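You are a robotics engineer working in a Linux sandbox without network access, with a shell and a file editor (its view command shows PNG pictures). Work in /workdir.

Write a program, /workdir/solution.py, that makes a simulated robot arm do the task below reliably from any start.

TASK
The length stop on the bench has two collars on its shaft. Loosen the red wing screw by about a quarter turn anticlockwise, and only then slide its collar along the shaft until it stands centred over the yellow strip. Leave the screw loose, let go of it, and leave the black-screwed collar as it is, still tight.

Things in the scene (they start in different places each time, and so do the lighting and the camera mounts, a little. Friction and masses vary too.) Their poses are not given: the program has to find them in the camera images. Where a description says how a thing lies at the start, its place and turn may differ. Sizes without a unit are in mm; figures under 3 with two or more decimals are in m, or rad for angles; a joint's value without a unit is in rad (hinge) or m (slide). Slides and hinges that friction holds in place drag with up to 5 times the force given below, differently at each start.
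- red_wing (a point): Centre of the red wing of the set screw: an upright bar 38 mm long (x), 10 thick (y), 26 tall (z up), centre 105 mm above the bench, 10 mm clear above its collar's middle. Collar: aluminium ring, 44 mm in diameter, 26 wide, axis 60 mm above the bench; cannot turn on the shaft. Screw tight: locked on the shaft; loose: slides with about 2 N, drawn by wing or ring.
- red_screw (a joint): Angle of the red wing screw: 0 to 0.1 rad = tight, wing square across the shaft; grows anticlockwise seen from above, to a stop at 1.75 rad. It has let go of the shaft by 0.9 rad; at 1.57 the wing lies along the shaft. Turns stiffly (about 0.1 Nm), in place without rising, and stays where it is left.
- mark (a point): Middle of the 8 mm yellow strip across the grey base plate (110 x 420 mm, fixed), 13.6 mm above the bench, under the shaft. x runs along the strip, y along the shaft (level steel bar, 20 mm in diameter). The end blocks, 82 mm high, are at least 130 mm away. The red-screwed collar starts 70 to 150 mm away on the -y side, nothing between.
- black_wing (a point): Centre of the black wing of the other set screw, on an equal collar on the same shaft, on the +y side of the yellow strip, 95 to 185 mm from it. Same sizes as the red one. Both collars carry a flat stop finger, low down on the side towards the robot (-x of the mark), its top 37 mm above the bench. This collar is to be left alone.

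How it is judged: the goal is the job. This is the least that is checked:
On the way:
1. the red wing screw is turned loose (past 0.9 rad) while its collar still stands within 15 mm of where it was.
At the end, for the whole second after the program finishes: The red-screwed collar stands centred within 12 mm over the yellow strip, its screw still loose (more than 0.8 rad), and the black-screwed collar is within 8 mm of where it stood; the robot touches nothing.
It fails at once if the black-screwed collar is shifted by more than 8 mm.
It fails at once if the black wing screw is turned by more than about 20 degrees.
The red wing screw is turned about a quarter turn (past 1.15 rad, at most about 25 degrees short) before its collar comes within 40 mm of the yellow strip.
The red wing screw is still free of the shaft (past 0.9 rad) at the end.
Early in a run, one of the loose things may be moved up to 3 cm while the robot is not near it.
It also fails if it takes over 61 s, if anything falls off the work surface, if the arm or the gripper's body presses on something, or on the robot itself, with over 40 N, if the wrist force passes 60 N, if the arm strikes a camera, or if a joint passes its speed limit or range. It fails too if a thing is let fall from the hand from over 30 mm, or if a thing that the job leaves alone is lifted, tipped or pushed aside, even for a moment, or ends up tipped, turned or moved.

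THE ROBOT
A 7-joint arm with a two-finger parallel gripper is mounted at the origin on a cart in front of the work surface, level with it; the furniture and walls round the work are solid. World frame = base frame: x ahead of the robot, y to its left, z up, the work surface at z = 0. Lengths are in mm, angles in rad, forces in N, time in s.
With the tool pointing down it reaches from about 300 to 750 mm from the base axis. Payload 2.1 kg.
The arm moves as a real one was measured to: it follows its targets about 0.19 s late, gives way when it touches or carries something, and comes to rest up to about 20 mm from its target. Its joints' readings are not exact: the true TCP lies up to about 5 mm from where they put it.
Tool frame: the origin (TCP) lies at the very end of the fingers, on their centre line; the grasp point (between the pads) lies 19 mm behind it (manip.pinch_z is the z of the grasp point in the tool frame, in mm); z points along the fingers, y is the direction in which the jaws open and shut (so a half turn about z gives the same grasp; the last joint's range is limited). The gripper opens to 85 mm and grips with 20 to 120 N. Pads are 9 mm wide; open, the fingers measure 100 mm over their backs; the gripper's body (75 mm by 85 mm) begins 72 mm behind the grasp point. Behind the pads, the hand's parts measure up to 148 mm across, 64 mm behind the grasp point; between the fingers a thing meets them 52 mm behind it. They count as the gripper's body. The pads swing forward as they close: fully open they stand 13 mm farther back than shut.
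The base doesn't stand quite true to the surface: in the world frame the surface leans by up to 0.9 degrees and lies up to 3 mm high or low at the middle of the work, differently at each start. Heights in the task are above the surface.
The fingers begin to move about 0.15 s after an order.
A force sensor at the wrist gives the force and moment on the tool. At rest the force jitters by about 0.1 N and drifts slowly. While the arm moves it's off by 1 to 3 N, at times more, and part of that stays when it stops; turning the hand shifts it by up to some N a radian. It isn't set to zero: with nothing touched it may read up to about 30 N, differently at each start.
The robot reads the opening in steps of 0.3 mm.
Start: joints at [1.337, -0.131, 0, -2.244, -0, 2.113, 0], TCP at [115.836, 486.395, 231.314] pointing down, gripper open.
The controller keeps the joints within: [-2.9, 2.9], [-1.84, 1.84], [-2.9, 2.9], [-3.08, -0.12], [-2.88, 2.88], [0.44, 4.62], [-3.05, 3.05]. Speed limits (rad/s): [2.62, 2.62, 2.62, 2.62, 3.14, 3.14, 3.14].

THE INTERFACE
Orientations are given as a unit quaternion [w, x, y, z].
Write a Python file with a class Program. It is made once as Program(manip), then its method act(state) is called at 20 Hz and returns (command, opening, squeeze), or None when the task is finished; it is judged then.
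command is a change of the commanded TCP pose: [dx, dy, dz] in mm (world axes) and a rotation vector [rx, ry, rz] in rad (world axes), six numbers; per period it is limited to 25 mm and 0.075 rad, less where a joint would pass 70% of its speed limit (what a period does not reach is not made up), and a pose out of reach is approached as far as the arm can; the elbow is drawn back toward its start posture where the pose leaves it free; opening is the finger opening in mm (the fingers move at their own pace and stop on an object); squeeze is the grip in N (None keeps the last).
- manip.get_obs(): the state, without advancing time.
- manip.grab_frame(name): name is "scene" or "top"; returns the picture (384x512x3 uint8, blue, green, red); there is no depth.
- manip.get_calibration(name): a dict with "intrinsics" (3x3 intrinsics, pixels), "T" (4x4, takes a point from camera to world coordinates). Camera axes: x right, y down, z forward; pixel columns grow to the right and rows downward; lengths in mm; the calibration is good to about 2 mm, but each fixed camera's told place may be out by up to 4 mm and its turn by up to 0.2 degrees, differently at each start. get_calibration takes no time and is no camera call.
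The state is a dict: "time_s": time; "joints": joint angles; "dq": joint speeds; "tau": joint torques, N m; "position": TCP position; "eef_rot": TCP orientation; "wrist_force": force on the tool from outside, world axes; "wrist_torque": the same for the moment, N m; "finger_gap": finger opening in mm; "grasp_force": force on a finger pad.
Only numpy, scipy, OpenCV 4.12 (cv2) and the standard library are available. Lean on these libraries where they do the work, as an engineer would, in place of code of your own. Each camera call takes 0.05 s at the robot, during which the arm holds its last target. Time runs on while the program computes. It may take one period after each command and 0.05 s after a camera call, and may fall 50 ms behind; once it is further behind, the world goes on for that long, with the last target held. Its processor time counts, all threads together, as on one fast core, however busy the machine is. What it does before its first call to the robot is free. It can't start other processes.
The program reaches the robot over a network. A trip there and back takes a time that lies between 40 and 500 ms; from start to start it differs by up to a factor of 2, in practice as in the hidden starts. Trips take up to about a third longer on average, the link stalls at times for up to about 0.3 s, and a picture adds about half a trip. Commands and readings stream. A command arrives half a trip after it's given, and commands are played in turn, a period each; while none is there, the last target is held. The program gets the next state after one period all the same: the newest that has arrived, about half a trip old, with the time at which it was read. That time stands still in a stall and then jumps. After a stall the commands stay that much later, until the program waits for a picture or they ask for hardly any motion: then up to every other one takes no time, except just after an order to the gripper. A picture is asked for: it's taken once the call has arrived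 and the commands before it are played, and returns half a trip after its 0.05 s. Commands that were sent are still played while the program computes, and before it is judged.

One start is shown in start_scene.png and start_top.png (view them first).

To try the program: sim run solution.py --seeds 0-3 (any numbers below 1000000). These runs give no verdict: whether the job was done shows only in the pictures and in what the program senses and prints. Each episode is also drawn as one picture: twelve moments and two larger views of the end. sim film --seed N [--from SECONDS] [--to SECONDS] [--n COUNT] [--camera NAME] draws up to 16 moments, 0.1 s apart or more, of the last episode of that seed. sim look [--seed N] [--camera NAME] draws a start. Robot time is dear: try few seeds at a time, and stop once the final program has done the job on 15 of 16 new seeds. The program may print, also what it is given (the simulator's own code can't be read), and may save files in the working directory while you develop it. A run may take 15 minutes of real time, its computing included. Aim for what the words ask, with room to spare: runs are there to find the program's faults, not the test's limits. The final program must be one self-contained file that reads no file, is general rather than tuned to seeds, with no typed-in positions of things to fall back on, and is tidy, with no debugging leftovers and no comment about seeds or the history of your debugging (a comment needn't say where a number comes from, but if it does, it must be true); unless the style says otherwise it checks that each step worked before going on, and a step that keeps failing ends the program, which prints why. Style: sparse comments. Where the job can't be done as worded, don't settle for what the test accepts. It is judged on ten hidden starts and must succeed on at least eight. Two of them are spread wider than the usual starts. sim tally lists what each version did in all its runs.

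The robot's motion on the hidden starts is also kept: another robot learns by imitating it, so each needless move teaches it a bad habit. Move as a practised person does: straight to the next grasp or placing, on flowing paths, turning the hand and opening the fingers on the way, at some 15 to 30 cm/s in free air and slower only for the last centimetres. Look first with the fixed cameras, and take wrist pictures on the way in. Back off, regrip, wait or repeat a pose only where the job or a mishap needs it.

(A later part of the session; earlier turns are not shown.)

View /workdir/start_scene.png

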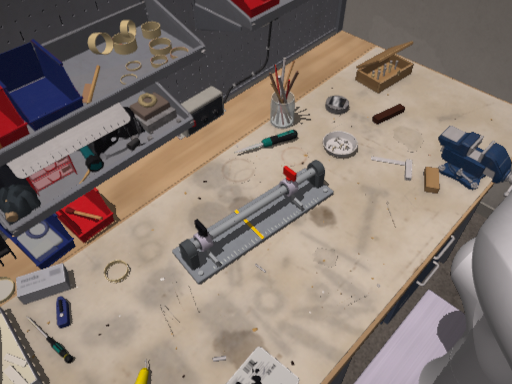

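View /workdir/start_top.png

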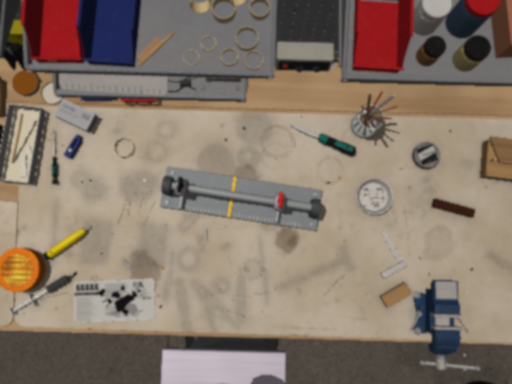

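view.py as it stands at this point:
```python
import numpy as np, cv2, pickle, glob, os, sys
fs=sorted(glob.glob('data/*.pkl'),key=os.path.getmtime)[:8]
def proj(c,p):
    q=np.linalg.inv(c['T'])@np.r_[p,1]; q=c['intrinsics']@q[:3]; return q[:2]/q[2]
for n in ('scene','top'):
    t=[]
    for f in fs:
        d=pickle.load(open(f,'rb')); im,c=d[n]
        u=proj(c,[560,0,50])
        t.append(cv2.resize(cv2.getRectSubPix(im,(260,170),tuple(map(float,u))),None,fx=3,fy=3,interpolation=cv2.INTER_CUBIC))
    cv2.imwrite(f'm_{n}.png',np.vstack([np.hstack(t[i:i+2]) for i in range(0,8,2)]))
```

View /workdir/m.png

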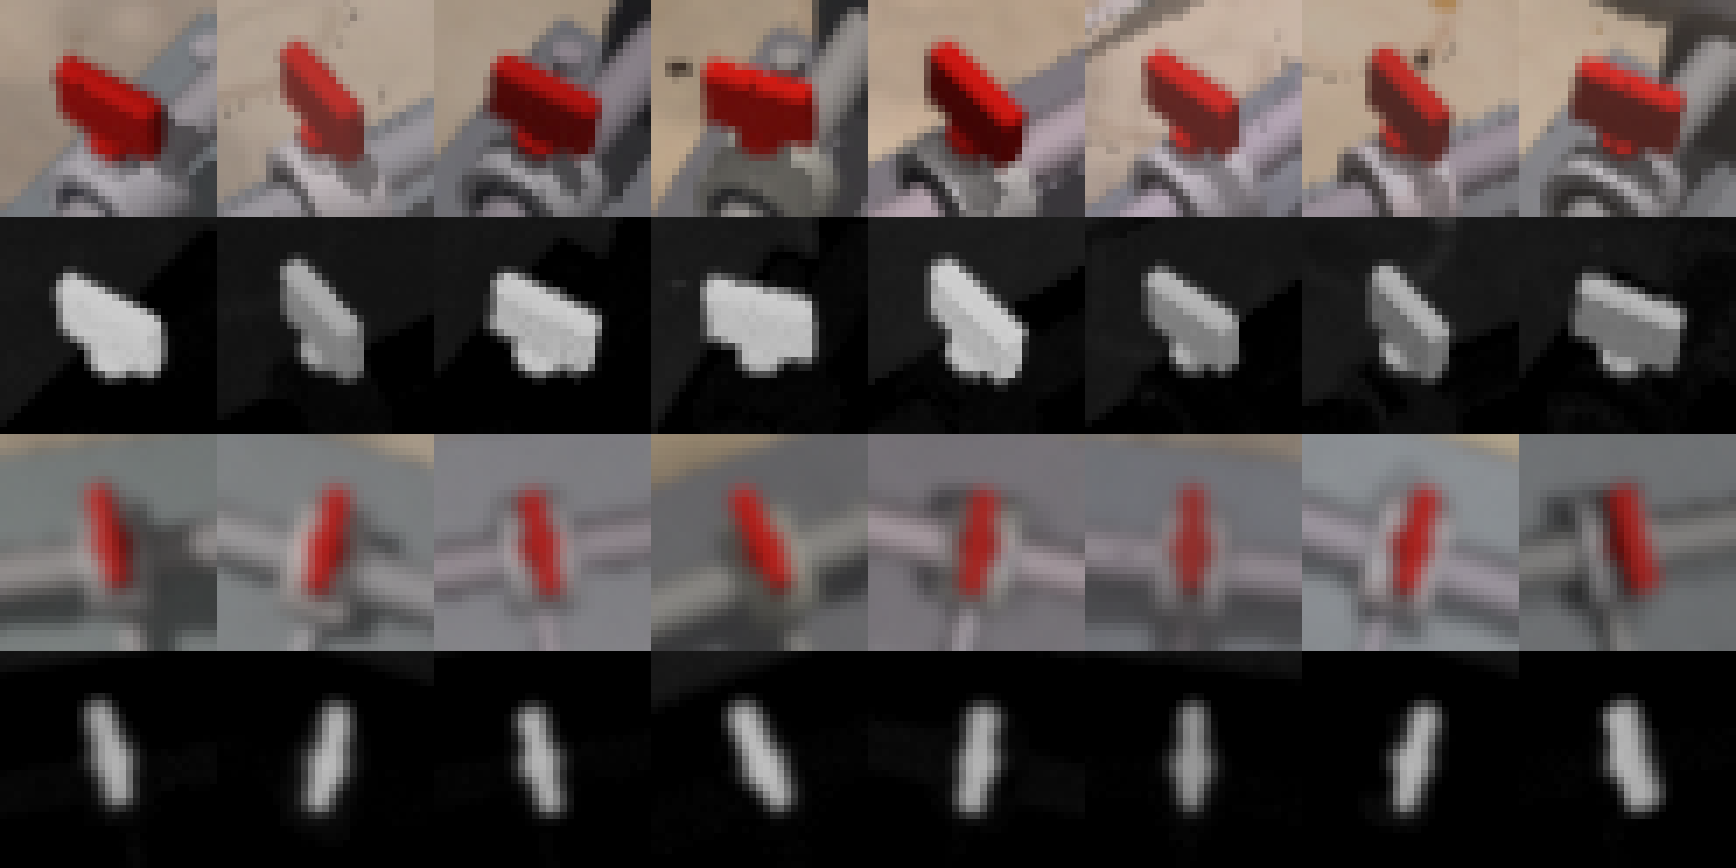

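```bash
cd /workdir; cat > vis.py <<'E'
"""Loosen the red wing screw of the length stop and slide its collar over the yellow strip."""
from collections import deque, namedtuple

import cv2
import numpy as np
from scipy.ndimage import map_coordinates
from scipy.optimize import least_squares, minimize_scalar
from scipy.spatial.transform import Rotation
from scipy.special import expit

WING_SIZE = np.array([38.0, 10.0, 26.0])
WING_Z = 105.0
HUB_RADIUS = 8.5
HUB_HEIGHT = 10.0
MARK_Z = 13.6

Wing = namedtuple("Wing", "xy yaw misfit")


class Failure(Exception):
    pass


def axes(yaw):
    """Rows are the x and y directions of a frame turned by yaw."""
    c, s = np.cos(yaw), np.sin(yaw)
    return np.array([[c, s], [-s, c]])


def wrap(angle, period=2 * np.pi):
    return (angle + period / 2) % period - period / 2


class View:
    """One picture with its calibration."""

    BAR = np.array([[x, y, z] for x in (-1, 1) for y in (-1, 1) for z in (-1, 1)]) * WING_SIZE / 2
    HUB = np.array([[HUB_RADIUS * np.cos(a), HUB_RADIUS * np.sin(a), -WING_SIZE[2] / 2 - drop]
                    for a in np.arange(12) * np.pi / 6 for drop in (0, HUB_HEIGHT)])

    def __init__(self, manip, name):
        calibration = manip.get_calibration(name)
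        self.K, self.T = np.array(calibration["intrinsics"]), np.array(calibration["T"])
        b, g, r = cv2.split(manip.grab_frame(name).astype(np.float32))
        self.grey = (b + g + r) / 3
        self.red = (r - np.maximum(g, b)) / (r + 20)
        self.yellow = (np.minimum(r, g) - b) / (np.minimum(r, g) + 20)

    def project(self, points):
        q = (points - self.T[:3, 3]) @ self.T[:3, :3] @ self.K.T
        return q[..., :2] / q[..., 2:]

    def unproject(self, pixel, z):
        ray = self.T[:3, :3] @ np.linalg.solve(self.K, np.r_[pixel, 1])
        return self.T[:2, 3] + ray[:2] * (z - self.T[2, 3]) / ray[2]

    def plate_grid(self, channel, origin, yaw, xs, ys):
        """Samples a channel at the height of the base plate; the result is indexed [x, y]."""
        xy = origin + np.stack(np.meshgrid(xs, ys, indexing="ij"), -1) @ axes(yaw)
        uv = self.project(np.dstack([xy, np.full(xy.shape[:2], MARK_Z)]))
        return map_coordinates(channel, [uv[..., 1], uv[..., 0]], order=1, mode="nearest")

    def red_spots(self):
        """Places, at wing height, of the red blobs of about a wing's size."""
        _, _, stats, centres = cv2.connectedComponentsWithStats((self.red > 0.3).astype(np.uint8))
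        spots = []
        for area, centre in zip(stats[1:, cv2.CC_STAT_AREA], centres[1:]):
            xy = self.unproject(centre, WING_Z)
            mm_per_pixel = (np.r_[xy, WING_Z] - self.T[:3, 3]) @ self.T[:3, 2] / self.K[0, 0]
            if 150 < area * mm_per_pixel ** 2 < 2000:
                spots.append(xy)
        return spots

    def silhouette(self, pose, pixels):
        """Soft outline of the screw at pose = (x, y, yaw), evaluated at the pixels."""
        inside = []
        for part in (self.BAR, self.HUB):
            uv = self.project(np.c_[pose[:2] + part[:, :2] @ axes(pose[2]), WING_Z + part[:, 2]])
            hull = uv[cv2.convexHull(uv.astype(np.float32), returnPoints=False).ravel()]
            normals = (np.roll(hull, -1, axis=0) - hull)[:, ::-1] * [-1, 1]
            normals /= np.linalg.norm(normals, axis=1, keepdims=True)
            inside.append((pixels @ normals.T - (hull * normals).sum(1)).min(1))
        return expit(2.5 * np.maximum(*inside))

    def fit_wing(self, xy, yaws):
        """Fits the screw's outline to the red blob at xy, starting from the best of the yaws."""
        pixels = np.rint(self.project(np.r_[xy, WING_Z])).astype(int) + np.mgrid[-15:16, -15:16].reshape(2, -1).T
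        red = map_coordinates(self.red, pixels.T[::-1], order=0)
        seen = expit(12 * (red / max(np.percentile(red, 97), 0.3) - 0.5))

        def residual(pose):
            return self.silhouette(pose, pixels) - seen

        start = min((np.r_[xy, yaw] for yaw in yaws), key=lambda pose: np.sum(residual(pose) ** 2))
        fit = least_squares(residual, start, x_scale=[1, 1, 0.05], ftol=1e-3, max_nfev=15)
        return Wing(fit.x[:2], fit.x[2], 2 * fit.cost / seen.sum())

    def find_strip(self, origin, yaw, near, far):
        """Contrast of the best strip across the shaft through origin, and its distance along it."""
        ys = np.arange(near - 10, far + 11, 2.0)
        patch = self.plate_grid(self.yellow, origin, yaw, np.arange(-48, 49, 6.0), ys)
        ridge = patch[:, 5:-5] - np.maximum(patch[:, :-10], patch[:, 10:])
        profile = ridge.clip(0).mean(0)
        peak = profile.argmax()
        weights = (profile - profile[peak] / 3).clip(0) * (abs(np.arange(len(profile)) - peak) < 5) + 1e-9
        return profile[peak], np.average(ys[5:-5], weights=weights)

    def shaft_yaw(self, wing_xy, guess):
        """The turn at which the long edges of plate and shaft line up best."""
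        def blur(yaw):
            patch = self.plate_grid(self.grey, wing_xy, yaw, np.arange(-70, 70, 1.5), np.arange(-30, 270, 5.0))
            return -np.sum(np.diff(patch.mean(1)) ** 2)

        coarse = min(guess + np.linspace(-0.12, 0.12, 13), key=blur)
        return minimize_scalar(blur, bounds=(coarse - 0.02, coarse + 0.02), options={"xatol": 5e-4}).x


def find_stop(top, scene):
    """The red wing as seen from the top and from the side, and the turn of the length stop."""
    found = []
    side_spots = scene.red_spots()
    for xy in top.red_spots():
        matches = [spot for spot in side_spots if np.linalg.norm(spot - xy) < 35]
        if matches:
            contrast, yaw = max((top.find_strip(xy, yaw, 50, 180)[0], yaw) for yaw in np.arange(-np.pi, np.pi, 0.06))
            found.append((contrast, yaw, xy, matches[0]))
    if not found:
        raise Failure("no red wing is seen by both cameras")
    contrast, yaw, top_xy, side_xy = max(found, key=lambda candidate: candidate[0])
    if contrast < 0.15:
        raise Failure("no yellow strip is seen beside the red wing")
    yaw = top.shaft_yaw(top_xy, yaw)
    return top.fit_wing(top_xy, [yaw]), scene.fit_wing(side_xy, [yaw]), yaw
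E
cat > tv.py <<'E'
from vis import *
import pickle,glob,os,time
np.set_printoptions(precision=2,suppress=True)
class M:
    def __init__(s,d): s.d=d
    def grab_frame(s,n): return s.d[n][0]
    def get_calibration(s,n): return s.d[n][1]
for f in sorted(glob.glob('data/*.pkl'),key=os.path.getmtime):
    m=M(pickle.load(open(f,'rb'))); t=time.process_time()
    T,S=View(m,'top'),View(m,'scene'); a,b,y=find_stop(T,S); t=time.process_time()-t
    print('%.2fs'%t,a.xy,b.xy-a.xy,'yaw %.3f %.3f'%(y,S.shaft_yaw(b.xy,y)-y),'scr %.3f %.3f mis %.3f %.3f'%(a.yaw-y,b.yaw-y,a.misfit,b.misfit),np.array(T.find_strip(a.xy,y,50,180)),np.array(S.find_strip(b.xy,y,50,180)))
E
python3 tv.py
```

```text
0.06s [577.96  38.36] [-6.64  4.29] yaw 0.113 -0.003 scr 0.104 -0.042 mis 0.073 0.135 [  0.4  142.62] [  0.67 141.58]
0.05s [582.56 -52.14] [-6.09 -2.28] yaw -0.286 -0.004 scr 0.068 -0.051 mis 0.065 0.104 [  0.44 135.71] [  0.49 135.57]
0.04s [475.19 -93.21] [1.98 4.16] yaw 0.151 -0.001 scr 0.035 -0.122 mis 0.066 0.146 [  0.42 114.97] [  0.67 116.28]
0.03s [632.13  19.85] [ 2.8  -3.14] yaw 0.355 0.002 scr 0.049 -0.008 mis 0.054 0.123 [ 0.46 72.33] [ 0.68 73.38]
0.04s [436.53 -25.49] [ 5.41 -2.16] yaw -0.241 0.001 scr 0.066 -0.068 mis 0.047 0.144 [  0.47 106.19] [  0.71 107.91]
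0.04s [614.43 -50.16] [ 4.99 -1.89] yaw -0.099 -0.001 scr 0.095 -0.040 mis 0.065 0.124 [ 0.38 79.65] [ 0.56 81.85]
0.04s [ 523.68 -159.39] [ 7.34 -5.62] yaw -0.343 0.014 scr 0.052 -0.064 mis 0.097 0.136 [  0.42 113.06] [  0.46 115.13]
0.04s [ 463.57 -211.44] [-4.68  2.05] yaw 0.156 -0.006 scr 0.059 -0.035 mis 0.075 0.155 [ 0.44 92.96] [ 0.55 93.28]
```

```bash
cd /workdir; cat > tv2.py <<'E'
exec(open('tv.py').read().split('for f in')[0])
rows=[]
for f in sorted(glob.glob('data/*.pkl'),key=os.path.getmtime):
    m=M(pickle.load(open(f,'rb')))
    T,S=View(m,'top'),View(m,'scene'); a,b,y=find_stop(T,S)
    col=[]
    for V,w in((S,b),(T,a)):
        px=np.rint(V.project(np.r_[w.xy,105])).astype(int)+np.mgrid[-15:16,-15:16].reshape(2,-1).T
        red=V.red[px[:,1],px[:,0]]; seen=expit(12*(red/np.percentile(red,97)-.5))
        mo=V.silhouette(np.r_[w.xy,w.yaw],px)
        col.append(cv2.resize((np.c_[seen,mo,seen].reshape(31,31,3).transpose(1,0,2)*255).astype('u1'),None,fx=7,fy=7,interpolation=0))
        def res(p):
            V.BAR=View.BAR*p[3:6]; V.HUB=View.HUB*[p[6],p[6],1]
            from scipy.special import logit
            return expit(logit(V.silhouette(p[:3],px).clip(1e-12,1-1e-12))*p[7])-seen
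        if V is S:
            r=least_squares(res,np.r_[w.xy,w.yaw,1,1,1,1,1]); print(r.x[:2]-w.xy,round(r.x[2]-a.yaw,3),r.x[3:],2*r.cost/seen.sum())
    rows.append(np.vstack(col))
cv2.imwrite('m.png',np.hstack(rows))
E
python3 tv2.py
```

View /workdir/m.png

```text
[0.03 0.1 ] -0.035 [0.91 0.79 0.9  0.68 2.11] 0.02442354203136039
[ 0.28 -0.18] -0.045 [0.95 0.84 0.86 0.79 1.84] 0.029136178283256386
[-0.35  0.06] 0.003 [0.93 0.78 0.86 0.74 2.14] 0.03329751301711985
[-0.12  0.05] 0.066 [0.92 0.75 0.93 0.69 1.87] 0.016631679086213776
[-0.23  0.21] -0.013 [0.91 0.82 0.84 0.67 2.58] 0.026430312637518244
[-0.25  0.56] 0.009 [0.92 0.81 0.89 0.62 5.27] 0.022413184328087303
[ 0.11 -0.45] 0.001 [0.95 0.75 0.82 0.71 1.5 ] 0.040475599156832645
[-0.04  0.04] -0.013 [0.93 0.69 0.91 0.68 1.63] 0.02774371147508969
```

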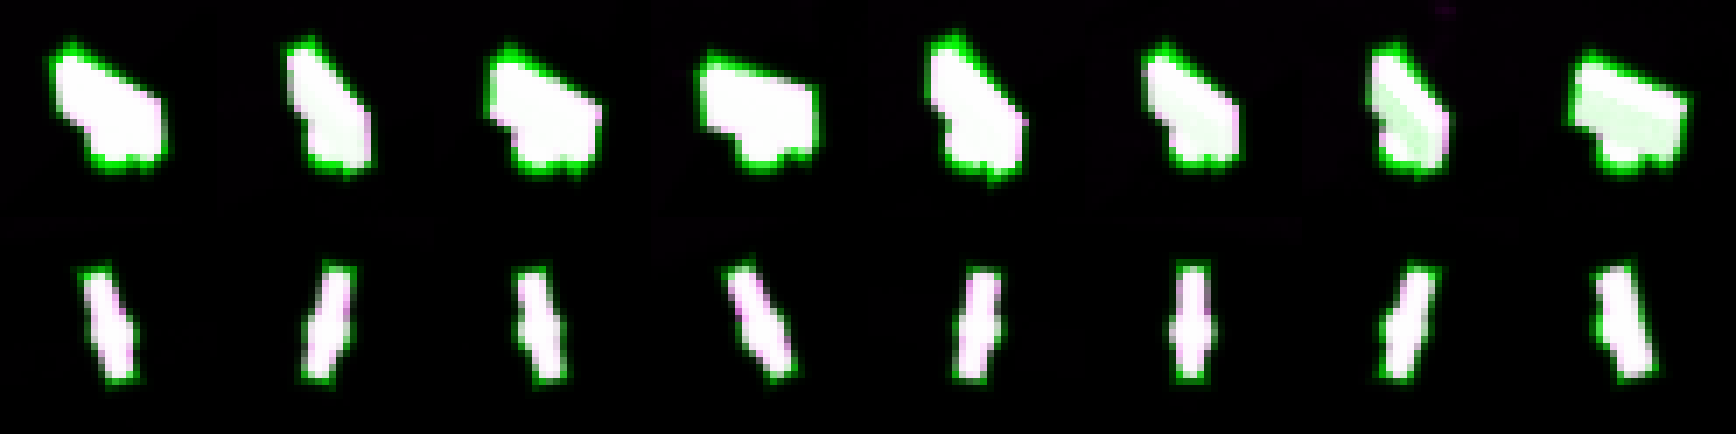

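```bash
cd /workdir; sed -i 's/^HUB_RADIUS = 8.5/WING_ROUNDING = 1.2\nHUB_RADIUS = 6.5/; s|\* WING_SIZE / 2$|* (WING_SIZE / 2 - WING_ROUNDING)|; s/expit(2.5 \*/expit(4 */' vis.py; python3 tv.py
cat > mot.py <<'E'


DT = 0.05
LAG_STEPS = 8
GRIP_Z = 99.0
CLEAR_Z = 185.0
OPENING = 56.0


def pointing_down(yaw):
    return Rotation.from_euler("xz", [np.pi, yaw])


def timed(points, limits, acceleration):
    """Resamples a path to one point a period, from rest to rest, within the speed limits."""
    ds = np.linalg.norm(np.diff(points, axis=0), axis=1) + 1e-9
    s = np.r_[0, np.cumsum(ds)]
    limits = np.r_[0, np.broadcast_to(limits, s.shape)[1:-1], 0]
    speed = np.sqrt((limits ** 2 + 2 * acceleration * abs(s[:, None] - s)).min(1))
    t = np.r_[0, np.cumsum(2 * ds / (speed[1:] + speed[:-1]))]
    ticks = np.linspace(0, t[-1], int(np.ceil(t[-1] / DT)) + 1)[1:]
    return np.column_stack([np.interp(ticks, t, column) for column in points.T])


def ease(u):
    u = np.clip(u, 0, 1)
    return u * u * (3 - 2 * u)


class Program:
    def __init__(self, manip):
        self.manip = manip
        self.script = self.run()
        self.phase = 0

    def act(self, state):
        self.state = state
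        self.position = np.array(state["position"])
        self.rotation = Rotation.from_quat(np.roll(state["eef_rot"], -1))
        try:
            return next(self.script, None)
        except Failure as reason:
            print("Stopped:", reason)
            return None

    @property
    def hand_yaw(self):
        x = self.rotation.apply([1, 0, 0])
        return self.yaw + wrap(np.arctan2(x[1], x[0]) - self.yaw)

    @property
    def force(self):
        return self.state["wrist_force"] - self.force_zero

    def step(self, track=0.0, level=0.0):
        self.history.append((self.goal.copy(), self.yaw))
        due, due_yaw = self.history[0]
        self.trim += DT * np.dot(track, due - self.position)
        self.turn_trim += DT * np.multiply(level, (pointing_down(due_yaw) * self.rotation.inv()).as_rotvec())
        move = self.goal + self.trim - self.sent
        turn = (Rotation.from_rotvec(self.turn_trim) * pointing_down(self.yaw) * self.sent_rotation.inv()).as_rotvec()
        move *= min(1, 24 / (np.linalg.norm(move) + 1e-9))
        turn *= min(1, 0.074 / (np.linalg.norm(turn) + 1e-9))
        self.sent += move
        self.sent_rotation = Rotation.from_rotvec(turn) * self.sent_rotation
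        return np.r_[move, turn], self.opening, self.squeeze

    def run(self):
        top, scene = View(self.manip, "top"), View(self.manip, "scene")
        a, b, yaw = find_stop(top, scene)
        xy = 0.55 * a.xy + 0.45 * b.xy
        da, db = top.find_strip(a.xy, yaw, 50, 180)[1], scene.find_strip(b.xy, yaw, 50, 180)[1]
        travel = (da + db) / 2
        across, along = np.c_[axes(yaw), [0, 0]]
        self.info = dict(xy=xy, yaw=yaw, travel=travel)
        print(self.info, a, b)
        self.yaw = 0.0
        self.yaw = self.hand_yaw
        self.goal, self.sent, self.sent_rotation = self.position.copy(), self.position.copy(), self.rotation
        self.trim, self.turn_trim = np.zeros(3), np.zeros(3)
        self.history = deque(maxlen=LAG_STEPS + 1)
        self.opening, self.squeeze = OPENING, 40
        self.force_zero = self.state["wrist_force"]
        # approach
        start, end, corner = self.goal.copy(), np.r_[xy, GRIP_Z], np.r_[xy, 200]
        back = (start - corner) * min(1, 130 / np.linalg.norm(start - corner))
        u = np.linspace(0, 1, 40)[:, None]
        low = np.r_[xy, 135]
        pts = np.vstack([np.linspace(start, corner + back, 100)[:-1], (1 - u) ** 2 * (corner + back) + 2 * u * (1 - u) * corner + u * u * low, np.linspace(low, end, 20)[1:]])
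        rest = np.linalg.norm(pts - end, axis=1)
        path = timed(pts, np.interp(rest, [30, 200], [55, 290]), 500)
        y0, y1 = self.yaw, yaw + 0.05
        for i, p in enumerate(path):
            self.goal, self.yaw = p, y0 + (y1 - y0) * ease(i / (0.7 * len(path)))
            near = np.linalg.norm(p[:2] - xy) < 5
            yield self.step(1.5 * near, 1.0)
        self.phase = 1
        for i in range(20):
            yield self.step(1.5, 1.0)
        self.force_zero = self.state["wrist_force"]
        self.phase = 2
        self.opening, self.squeeze = 0, 110
        def comply(dirs):
            for d in dirs:
                f = self.force @ d
                self.trim += DT * 0.8 * (f - np.clip(f, -2, 2)) * d
        up = np.array([0, 0, 1.])
        for i in range(26):
            comply([across, along, up])
            yield self.step()
        self.phase = 3
        p0 = self.position.copy()
        for i in range(44):
            self.yaw = y1 + 1.52 * ease(i / 34)
            comply([across, up] + ([along] if self.yaw - yaw < 0.8 else []))
            yield self.step()
        self.phase = 4
        print('turn shift', axes(yaw) @ (self.position - p0)[:2], self.hand_yaw - yaw)
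        self.trim += self.goal - self.position
        self.goal = self.position.copy()
        self.history.clear()
        end = self.goal + along * (travel - (self.position - p0) @ along)
        pts = np.linspace(self.goal, end, 60)
        for p in timed(pts, np.interp(np.linalg.norm(pts - end, axis=1), [5, 50], [35, 120]), 300):
            self.goal = p
            comply([across, up])
            yield self.step(1.0 * np.outer(along, along))
        self.phase = 5
        for i in range(24):
            comply([across, up])
            yield self.step(1.5 * np.outer(along, along))
        self.held = self.manip.grab_frame("scene")
        self.phase = 6
        self.opening = 45
        for i in range(16):
            yield self.step()
        self.phase = 7
        for p in timed(np.linspace(self.goal, self.goal + [0, 0, 80], 30), 200, 500):
            self.goal = p
            yield self.step()
        v = View(self.manip, "scene")
        mark = b.xy + db * along[:2]
        spot = min(v.red_spots(), key=lambda s: np.linalg.norm(s - mark))
        w = v.fit_wing(spot, yaw + np.arange(0, 1.8, 0.25))
        print('final', axes(yaw) @ (w.xy - mark), w.yaw - yaw, w.misfit)
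E
cat > logw.py <<'E'

import pickle as _pk
np.set_printoptions(precision=2, suppress=True)
class _M:
    def __init__(s, m): s.m = m; s.frames = []
    def __getattr__(s, k): return getattr(s.m, k)
    def grab_frame(s, n):
        f = s.m.grab_frame(n); s.frames.append((n, f, s.m.get_calibration(n))); return f
_P = Program
class Program(_P):
    def __init__(s, m):
        super().__init__(_M(m)); s.log = []
    def act(s, st):
        r = super().act(st)
        g = s.script; nm = ''
        while g is not None and hasattr(g, 'gi_code'): nm = g.gi_code.co_name; g = g.gi_yieldfrom
        if hasattr(s, 'sent'):
            s.log.append(dict(st, goal=s.goal.copy(), sent=s.sent.copy(), yaw=s.yaw, hy=s.hand_yaw, phase=getattr(s, 'phase', nm), f=s.force, tt=s.turn_trim.copy(), tilt=s.rotation.apply([0, 0, 1])[:2]))
        if r is None:
            k = '%d' % (abs(s.manip.frames[0][2]['T'][0, 3]) * 1000)
            print('log', k)
            _pk.dump((s.log, s.manip.frames), open('logs/%s.pkl' % k, 'wb'))
        return r
E
cat > plot.py <<'E'
import pickle,sys,glob,os,numpy as np,cv2
from vis import *
n=int(sys.argv[1]); fs=sorted(glob.glob('logs/*.pkl'),key=os.path.getmtime)[-n:] if n<100 else ['logs/%s.pkl'%a for a in sys.argv[1:]]
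class M:
    def __init__(s,fr): s.d={n:(f,c) for n,f,c in fr[::-1]}
    def grab_frame(s,n): return s.d[n][0]
    def get_calibration(s,n): return s.d[n][1]
def panel(Y,lim,title,ph,W=560,H=190):
    im=np.full((H,W,3),255,'u1'); N=len(Y); x=np.arange(N)*W/N
    for k in (-1,-.5,0,.5): cv2.line(im,(0,int(H/2+k*H/2)),(W,int(H/2+k*H/2)),(0,0,0) if k==-1 else (200,200,200))
    for i in range(1,N):
        if ph[i]!=ph[i-1]: cv2.line(im,(int(x[i]),0),(int(x[i]),H),(170,170,170))
    for y,c in zip(Y.T,[(0,0,255),(0,160,0),(255,0,0)]): cv2.polylines(im,[np.c_[x,H/2-y/lim*H/2].astype('i4')],0,c,1,16)
    cv2.putText(im,'%s +-%g'%(title,lim),(4,14),0,.45,(0,0,0)); im[:,-1]=0; return im
cols=[]
for f in fs:
    L,fr=pickle.load(open(f,'rb')); m=M(fr); a,b,yaw=find_stop(View(m,'top'),View(m,'scene'))[:3]
    R=np.eye(3);R[:2,:2]=axes(yaw); g=lambda k:np.array([l[k] for l in L]); ph=g('phase')
    sh=lambda A:np.concatenate([A[[0]*8],A[:-8]])
    P=g('position')
    cols.append(np.vstack([panel((P-sh(g('goal')))@R.T,20,f+' N=%d pos-goal(delayed)'%len(L),ph),panel((g('sent')-g('goal'))@R.T,30,'trim',ph),panel(g('f')@R.T,30,'force',ph),panel((g('wrist_torque')-g('wrist_torque')[0])@R.T,3,'torque',ph),panel(np.c_[g('tilt')@axes(yaw).T,g('hy')-sh(g('yaw'))],.1,'tilt,yaw err',ph),panel(np.c_[g('finger_gap'),g('grasp_force')/4]-20,20,'gap,grip/4 (0..40)',ph)]))
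cv2.imwrite('m.png',np.hstack(cols))
E
mkdir -p logs; cat vis.py mot.py logw.py > dev.py; sim run dev.py --seeds 0-2; python3 plot.py 3; ls pics
```

View /workdir/m.png

```text
0.06s [578.03  38.38] [-6.74  4.22] yaw 0.113 -0.004 scr 0.071 0.066 mis 0.083 0.032 [  0.4 142.6] [  0.67 141.62]
0.06s [582.43 -52.07] [-5.77 -2.52] yaw -0.286 -0.004 scr 0.059 0.043 mis 0.067 0.031 [  0.44 135.67] [  0.49 135.72]
0.04s [475.19 -93.18] [1.66 4.19] yaw 0.151 -0.001 scr 0.050 0.028 mis 0.043 0.037 [  0.42 114.94] [  0.67 116.12]
0.04s [632.04  19.83] [ 2.94 -3.19] yaw 0.355 0.002 scr 0.080 0.107 mis 0.092 0.022 [ 0.46 72.31] [ 0.69 73.44]
0.04s [436.61 -25.43] [ 5.23 -2.08] yaw -0.241 0.001 scr 0.079 0.047 mis 0.073 0.035 [  0.47 106.09] [  0.71 107.69]
0.04s [614.47 -49.99] [ 4.95 -1.91] yaw -0.099 -0.001 scr 0.088 0.090 mis 0.087 0.032 [ 0.38 79.47] [ 0.56 81.59]
0.04s [ 523.73 -159.33] [ 7.2  -5.77] yaw -0.343 0.014 scr 0.076 0.053 mis 0.038 0.048 [  0.42 112.99] [  0.47 115.23]
0.04s [ 463.24 -211.45] [-4.41  2.05] yaw 0.156 -0.006 scr 0.079 0.041 mis 0.032 0.033 [ 0.44 92.91] [ 0.55 93.28]
seed 0: ran (16.22 s, 0.05 s of it while the program computed)
  peaks (forces smoothed over 0.04 s; joint_speed as a share of its limit): {'wrist_N': 14.07, 'joint_speed': 0.41}
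  printed:
    {'xy': array([579.83, -53.2 ]), 'yaw': np.float64(-0.2861473422263966), 'travel': np.float64(135.69118361260615)} Wing(xy=array([582.43, -52.07]), yaw=np.float64(-0.22680083164940254), misfit=np.float64(0.07052072310003066)) Wing(xy=array([576.65, -54.58]), yaw=np.float64(-0.2435764132233692), misfit=np.float64(0.030953711670165543))
    turn shift [-6.25  6.56] 1.5405977435030906
    final [ 0.12 -0.5 ] 1.518761656312233 0.03763360772301339
    log 378031
seed 1: ran (16.0 s)
  peaks (forces smoothed over 0.04 s; joint_speed as a share of its limit): {'wrist_N': 6.63, 'joint_speed': 0.4}
  printed:
    {'xy': array([633.46,  18.44]), 'yaw': np.float64(0.35479086890842704), 'travel': np.float64(72.87693583164744)} Wing(xy=array([632.22,  19.9 ]), yaw=np.float64(0.4302441213600078), misfit=np.float64(0.09174148578152393)) Wing(xy=array([634.98,  16.65]), yaw=np.float64(0.46195777501809493), misfit=np.float64(0.02168070652905859))
    turn shift [-7.03  6.69] 1.5354881943747425
    final [-0.38  0.72] 1.5937334930011104 0.02812181002974186
    log 397244
seed 2: ran (16.27 s, 0.06 s of it while the program computed)
  peaks (forces smoothed over 0.04 s; joint_speed as a share of its limit): {'wrist_N': 6.9, 'joint_speed': 0.41}
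  printed:
    {'xy': array([575. ,  40.3]), 'yaw': np.float64(0.11351931850731162), 'travel': np.float64(142.09449076022298)} Wing(xy=array([578.05,  38.41]), yaw=np.float64(0.1830726748692497), misfit=np.float64(0.08360985568809898)) Wing(xy=array([571.28,  42.61]), yaw=np.float64(0.17934674412610957), misfit=np.float64(0.03187705390894993))
    turn shift [-8.46  8.51] 1.53471082260216
    final [ 0.41 -4.86] 1.5641615323044513 0.029531690753571517
    log 360688
seed 0 drawn, picture: /workdir/pics/film_11_0.png
seed 1 drawn, picture: /workdir/pics/film_11_1.png
seed 2 drawn, picture: /workdir/pics/film_11_2.png
3 run
film_11_0.png
film_11_1.png
film_11_2.png
```

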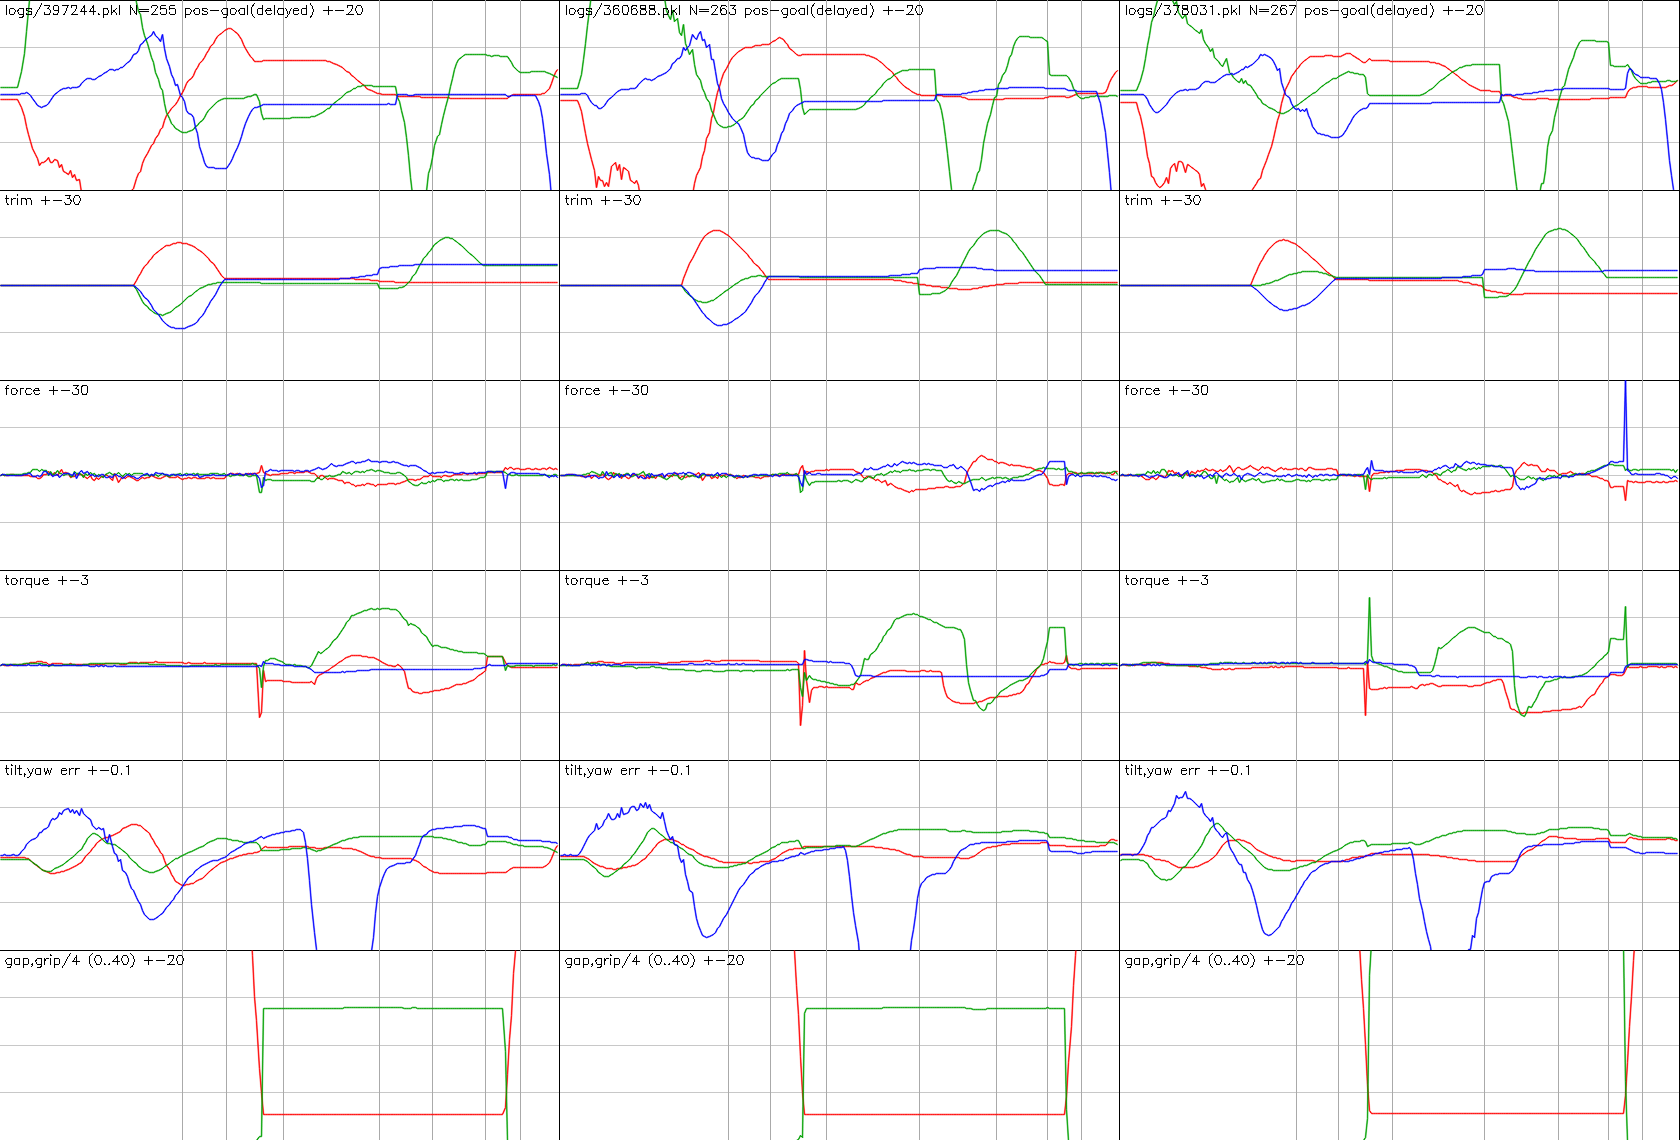

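```bash
cd /workdir; cat > idn.py <<'E'
import pickle,glob,numpy as np
np.set_printoptions(precision=1,suppress=True,linewidth=200)
L,fr=pickle.load(open('logs/378031.pkl','rb'))
for i,l in enumerate(L):
    if i%3==0 or i<14: print(i,l['phase'],'%.2f'%(l['time_s']-i*.05),l['sent'],l['position'],'%.3f %.3f'%(l['yaw']+l['tt'][2],l['hy']),l['f'],'%.1f %.0f'%(l['finger_gap'],l['grasp_force']))
E
python3 idn.py
```

View /workdir/pics/film_11_0.png

```text
0 0 0.00 [117.  484.7 228.5] [115.8 486.2 228.6] 1.337 1.337 [0. 0. 0.] 85.4 0
1 0 0.71 [118.3 483.3 228.5] [115.8 486.2 228.6] 1.336 1.337 [-0.1  0.   0. ] 85.4 0
2 0 0.72 [119.5 481.8 228.4] [115.8 486.2 228.6] 1.332 1.337 [-0.1 -0.1 -0. ] 85.4 0
3 0 0.72 [122.4 478.5 228.2] [115.8 486.2 228.6] 1.325 1.337 [-0.  -0.  -0.1] 85.4 0
4 0 0.71 [126.  474.3 228. ] [115.8 486.2 228.6] 1.316 1.337 [ 0. -0. -0.] 85.4 0
5 0 0.71 [130.4 469.2 227.7] [115.8 486.2 228.6] 1.305 1.337 [-0.1  0.   0.1] 85.4 0
6 0 0.72 [135.6 463.1 227.4] [115.8 486.2 228.6] 1.291 1.337 [-0.1 -0.1 -0.1] 85.4 0
7 0 0.71 [141.7 456.1 227. ] [115.8 486.2 228.6] 1.275 1.337 [-0.1 -0.  -0.1] 85.4 0
8 0 0.72 [148.5 448.1 226.6] [115.8 486.2 228.6] 1.258 1.337 [-0.1  0.1 -0.2] 82.8 0
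9 0 0.72 [156.2 439.2 226.1] [115.8 486.2 228.6] 1.238 1.337 [-0.1  0.1 -0.4] 75.6 0
10 0 0.72 [164.7 429.3 225.6] [116.  486.1 228.6] 1.216 1.336 [-0.2  0.3 -0.2] 68.4 0
11 0 0.71 [173.9 418.6 225. ] [116.6 485.7 228.4] 1.192 1.335 [-0.7  0.3  0.2] 62.1 0
12 0 0.72 [183.3 407.6 224.4] [118.6 484.5 227.6] 1.166 1.331 [-1.4  0.6 -0. ] 56.1 0
13 0 0.71 [192.7 396.7 223.9] [120.8 482.8 226.8] 1.138 1.325 [-1.   1.5 -0.4] 56.1 0
15 0 0.71 [211.6 374.8 222.7] [129.5 475.4 224.4] 1.077 1.304 [-0.7  0.7 -0.6] 56.1 0
18 0 0.72 [239.8 342.  221. ] [152.1 454.  221.9] 0.975 1.250 [-0.7  1.5  0.3] 56.1 0
21 0 0.72 [268.  309.2 219.2] [181.4 423.6 221.3] 0.863 1.179 [-0.3  1.9 -0.9] 56.1 0
24 0 0.72 [296.3 276.4 217.5] [212.  388.2 221.4] 0.743 1.097 [1.3 0.1 0.3] 56.1 0
27 0 0.71 [324.5 243.5 215.7] [239.3 354.5 220.9] 0.616 1.013 [ 0.7 -0.1  0.1] 56.1 0
30 0 0.72 [352.8 210.7 214. ] [268.5 317.7 219.6] 0.487 0.902 [-0.5 -0.9  0.2] 56.1 0
33 0 0.72 [381.  177.9 212.3] [295.5 283.8 218. ] 0.358 0.785 [ 0.1 -0.2 -0.5] 56.1 0
36 0 0.72 [409.2 145.1 210.5] [322.6 250.1 216.4] 0.233 0.661 [ 0.2 -0.8 -0.4] 56.1 0
39 0 0.71 [437.5 112.2 208.8] [347.5 218.4 215.6] 0.114 0.540 [ 1.4 -0.4 -0.1] 56.1 0
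42 0 0.72 [465.7  79.4 207. ] [372.5 182.6 214.5] 0.005 0.406 [ 1.3 -0.5 -0.1] 56.1 0
45 0 0.72 [492.2  48.6 205.4] [395.7 149.1 212.6] -0.093 0.281 [ 1.4 -0.7  0.5] 56.1 0
48 0 0.72 [514.7  22.5 203. ] [421.7 115.5 211.7] -0.176 0.164 [ 1.6 -1.1 -0.5] 56.1 0
51 0 0.70 [533.7   0.5 198.4] [446.   85.3 210.9] -0.243 0.068 [ 1.4 -1.7  0.4] 56.1 0
54 0 0.72 [549.5 -17.9 191.4] [474.9  50.7 209.3] -0.290 -0.044 [ 0.3 -2.1  0.6] 56.1 0
57 0 0.72 [562.2 -32.7 181.9] [498.7  24.2 206.6] -0.315 -0.130 [ 1.5 -3.1 -0. ] 56.1 0
60 0 0.71 [571.4 -43.4 170.1] [517.8   3.5 202.3] -0.317 -0.197 [ 1.4 -2.7  0.2] 56.1 0
63 0 0.72 [578.3 -50.3 156.7] [535.3 -16.2 194.9] -0.312 -0.255 [ 1.9 -1.9 -0.2] 56.1 0
66 0 0.72 [584.7 -54.3 142.9] [548.3 -32.3 185.8] -0.304 -0.298 [ 1.2 -1.5  0.5] 56.1 0
69 0 0.72 [588.8 -55.6 130.6] [558.8 -43.7 174.3] -0.292 -0.319 [ 1.4 -2.9  0.2] 56.1 0
72 0 0.72 [591.7 -55.9 120.2] [566.7 -50.6 160.7] -0.280 -0.320 [ 1.4 -2.1 -0.1] 56.1 0
75 0 0.72 [593.5 -55.6 110.6] [573.4 -54.9 146.5] -0.268 -0.313 [ 1.4 -1.7 -0.5] 56.1 0
78 0 0.72 [594.1 -54.9 101.7] [578.5 -56.8 133. ] -0.257 -0.303 [ 1.2 -2.3 -0.1] 56.1 0
81 0 0.70 [593.9 -54.   93.6] [581.7 -57.1 122.7] -0.248 -0.292 [ 1.2 -2.6  0.1] 56.1 0
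84 1 0.72 [593.1 -53.2  91.7] [584.5 -56.8 112. ] -0.241 -0.279 [ 1.6 -1.9  0. ] 56.1 0
87 1 0.71 [591.8 -52.4  92.4] [585.9 -56.4 103.8] -0.236 -0.268 [ 1.4 -2.3 -0.4] 56.1 0
90 1 0.72 [590.2 -51.8  93.2] [587.3 -55.8  95.8] -0.232 -0.258 [ 1.6 -2.4  0. ] 56.1 0
93 1 0.71 [588.5 -51.4  94.6] [587.7 -54.9  91.5] -0.229 -0.252 [ 1.3 -1.8 -0.3] 56.1 0
96 1 0.71 [586.6 -51.1  96.5] [588.1 -53.9  90.7] -0.228 -0.248 [ 1.2 -2.1  0.1] 56.1 0
99 1 0.72 [584.7 -51.1  98.4] [588.5 -53.   90.4] -0.226 -0.245 [ 1.4 -1.9  0.2] 56.1 0
102 1 0.72 [582.7 -51.3 100.4] [588.7 -52.3  90. ] -0.225 -0.243 [ 1.4 -1.9  0. ] 56.1 0
105 2 0.72 [582.1 -51.4 101.1] [588.8 -51.7  90.2] -0.225 -0.242 [ 0.  -0.1  0.2] 56.1 0
108 2 0.72 [582.1 -51.4 101.1] [589.5 -51.1  91.8] -0.225 -0.243 [-0.2  0.3 -0.2] 56.1 0
111 2 0.72 [582.1 -51.4 101.1] [589.2 -51.   94. ] -0.225 -0.241 [-0.4 -0.1 -0.1] 56.1 0
114 2 0.72 [582.1 -51.4 101.1] [588.2 -51.1  95.7] -0.225 -0.240 [-0.3  0.2 -0.1] 41.3 0
117 2 0.71 [582.  -51.5 101.1] [587.5 -51.7  96.2] -0.225 -0.237 [-1.9 -4.3  1.6] 20.2 2
120 2 0.72 [581.9 -51.4 101.2] [586.7 -55.4  97.3] -0.225 -0.237 [-0.7 -1.2  4.6] 5.7 167
123 2 0.72 [581.9 -51.4 101.2] [586.7 -55.3  97.3] -0.225 -0.234 [ 0.3 -1.2  1.3] 5.7 166
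126 2 0.72 [581.9 -51.4 101.2] [586.7 -55.4  97.3] -0.225 -0.233 [ 0.6 -1.1  1.2] 5.7 166
129 2 0.72 [581.9 -51.4 101.2] [586.7 -55.4  97.3] -0.225 -0.232 [ 0.8 -1.   1.2] 5.7 166
132 3 0.72 [581.9 -51.4 101.2] [586.7 -55.3  97.3] -0.210 -0.231 [ 1.1 -1.2  1. ] 5.7 166
135 3 0.72 [581.9 -51.4 101.2] [586.6 -55.3  97.3] -0.136 -0.229 [ 1.3 -1.2  0.8] 5.7 166
138 3 0.71 [581.9 -51.4 101.2] [586.6 -55.3  97.3] -0.012 -0.229 [ 1.3 -1.1  0.8] 5.7 166
141 3 0.71 [581.9 -51.4 101.2] [586.6 -55.3  97.3] 0.150 -0.222 [ 1.3 -1.3  1. ] 5.7 167
144 3 0.72 [581.9 -51.4 101.2] [586.7 -55.1  97.3] 0.336 -0.170 [ 1.4 -0.4  1.3] 5.7 167
147 3 0.72 [581.9 -51.4 101.2] [586.8 -54.4  97.3] 0.535 -0.062 [ 1.2 -0.1  1. ] 5.7 167
150 3 0.72 [581.9 -51.4 101.2] [586.9 -53.3  97.3] 0.734 0.089 [0.2 0.5 1.7] 5.7 167
153 3 0.72 [581.9 -51.4 101.2] [586.8 -52.1  97.4] 0.921 0.268 [-1.5  0.3  2.1] 5.7 167
156 3 0.72 [581.9 -51.4 101.3] [586.4 -50.9  97.4] 1.082 0.462 [-2.2  2.5  2.6] 5.7 167
159 3 0.72 [581.8 -51.4 101.3] [585.8 -49.7  97.4] 1.206 0.659 [-2.7  2.2  2.3] 5.7 167
162 3 0.72 [581.6 -51.3 101.5] [584.9 -48.8  97.4] 1.280 0.846 [-3.7  3.6  2.6] 5.7 167
165 3 0.72 [581.2 -51.2 101.6] [584.1 -48.1  97.4] 1.295 1.011 [-4.9  2.8  4.2] 5.7 167
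168 3 0.72 [580.8 -51.1 101.9] [583.3 -47.6  97.4] 1.295 1.141 [-5.2  3.5  3.9] 5.7 167
171 3 0.71 [580.3 -51.  102.1] [582.7 -47.4  97.4] 1.295 1.220 [-5.   3.9  3.7] 5.7 167
174 4 0.72 [580.2 -50.  102.2] [582.5 -47.3  97.4] 1.295 1.254 [-4.6  4.2  3.3] 5.7 167
177 4 0.72 [581.2 -45.  102.3] [582.4 -47.3  97.4] 1.295 1.262 [-4.2  4.2  2.9] 5.7 167
180 4 0.72 [584.2 -33.4 102.4] [582.4 -47.3  97.4] 1.295 1.264 [-4.1  4.1  2.5] 5.7 167
183 4 0.72 [588.8 -16.6 102.5] [582.4 -47.3  97.4] 1.295 1.264 [-4.   3.7  2.4] 5.7 167
186 4 0.72 [593.7   1.2 102.5] [582.4 -47.   97.4] 1.295 1.266 [-4.5  0.9  2.3] 5.7 166
189 4 0.72 [599.3  20.5 102.5] [583.  -43.5  97.5] 1.295 1.275 [ 1.3 -0.8 -3.1] 5.7 165
192 4 0.72 [605.3  40.3 102.2] [585.9 -32.7  97.6] 1.295 1.288 [ 3.  -2.4 -4.3] 5.7 165
195 4 0.71 [610.4  57.  102. ] [590.5 -17.3  97.8] 1.295 1.293 [ 2.8 -1.4 -3.9] 5.7 165
198 4 0.71 [614.4  70.4 101.8] [596.1   1.9  98. ] 1.295 1.294 [ 2.5 -2.2 -2.8] 5.7 165
201 4 0.72 [617.5  80.8 101.8] [602.4  23.4  98.2] 1.295 1.294 [ 0.8 -1.5 -1.2] 5.7 165
204 4 0.72 [619.8  88.6 101.8] [608.   42.4  98.4] 1.295 1.295 [ 1.7 -1.  -1.1] 5.7 165
207 4 0.72 [621.2  93.3 101.8] [612.4  57.5  98.5] 1.295 1.295 [ 1.3 -0.5 -0.9] 5.7 165
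210 5 0.72 [621.5  94.3 101.8] [615.8  68.9  98.6] 1.295 1.295 [ 0.2 -0.  -1.1] 5.7 165
213 5 0.71 [621.4  93.8 101.8] [618.3  77.4  98.7] 1.295 1.296 [ 0.4 -0.5 -0.3] 5.7 165
216 5 0.72 [621.   92.4 101.8] [620.3  84.3  98.8] 1.295 1.296 [ 0.5 -0.1 -0.4] 5.7 165
219 5 0.72 [620.3  90.2 101.8] [621.2  87.5  98.8] 1.295 1.297 [ 0.3 -0.   0.3] 5.7 165
222 5 0.72 [619.6  87.7 101.8] [621.4  87.8  98.9] 1.295 1.298 [0.4 0.5 0. ] 5.7 165
225 5 0.72 [618.9  85.3 101.8] [621.4  87.7  98.8] 1.295 1.298 [0.  1.4 0.9] 5.7 165
228 5 0.72 [618.1  82.8 101.8] [621.4  87.6  98.8] 1.295 1.298 [-0.2  2.3  1.7] 5.7 165
231 5 0.72 [617.4  80.4 101.9] [621.4  87.6  98.7] 1.295 1.298 [-0.7  3.2  2.5] 5.7 166
234 6 1.13 [617.2  79.6 101.9] [620.1  82.8  98.7] 1.295 1.292 [-2.8  4.2  4.2] 5.7 166
237 6 1.12 [617.2  79.6 101.9] [620.1  82.6  98.7] 1.295 1.292 [-2.7  4.   4.1] 5.7 166
240 6 1.12 [617.2  79.6 101.9] [620.1  82.5  98.7] 1.295 1.292 [-2.7  4.   4.2] 5.7 166
243 6 1.13 [617.2  79.6 101.9] [621.7  81.9 103. ] 1.295 1.290 [-1.7  2.   1. ] 23.9 0
246 6 1.12 [617.2  79.6 101.9] [621.5  79.3 101.8] 1.295 1.287 [-1.6  2.3  0.4] 44.4 0
249 7 1.12 [617.2  79.6 103.1] [621.4  78.3 101.1] 1.295 1.286 [-1.8  2.3  0.1] 45.0 0
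252 7 1.13 [617.2  79.6 110.8] [621.3  78.6 101. ] 1.295 1.286 [-1.6  2.3  0.3] 45.0 0
255 7 1.12 [617.2  79.6 129. ] [621.2  78.9 101. ] 1.295 1.286 [-1.6  2.3  0.2] 45.0 0
258 7 1.13 [617.2  79.6 154.8] [621.2  78.9 101. ] 1.295 1.286 [-1.7  2.3  0.3] 45.0 0
261 7 1.13 [617.2  79.6 173. ] [621.5  78.9 102. ] 1.295 1.286 [-1.7  2.3 -0.3] 45.0 0
264 7 1.13 [617.2  79.6 180.7] [622.   78.7 113. ] 1.295 1.286 [-1.5  2.1 -0.6] 45.0 0
```

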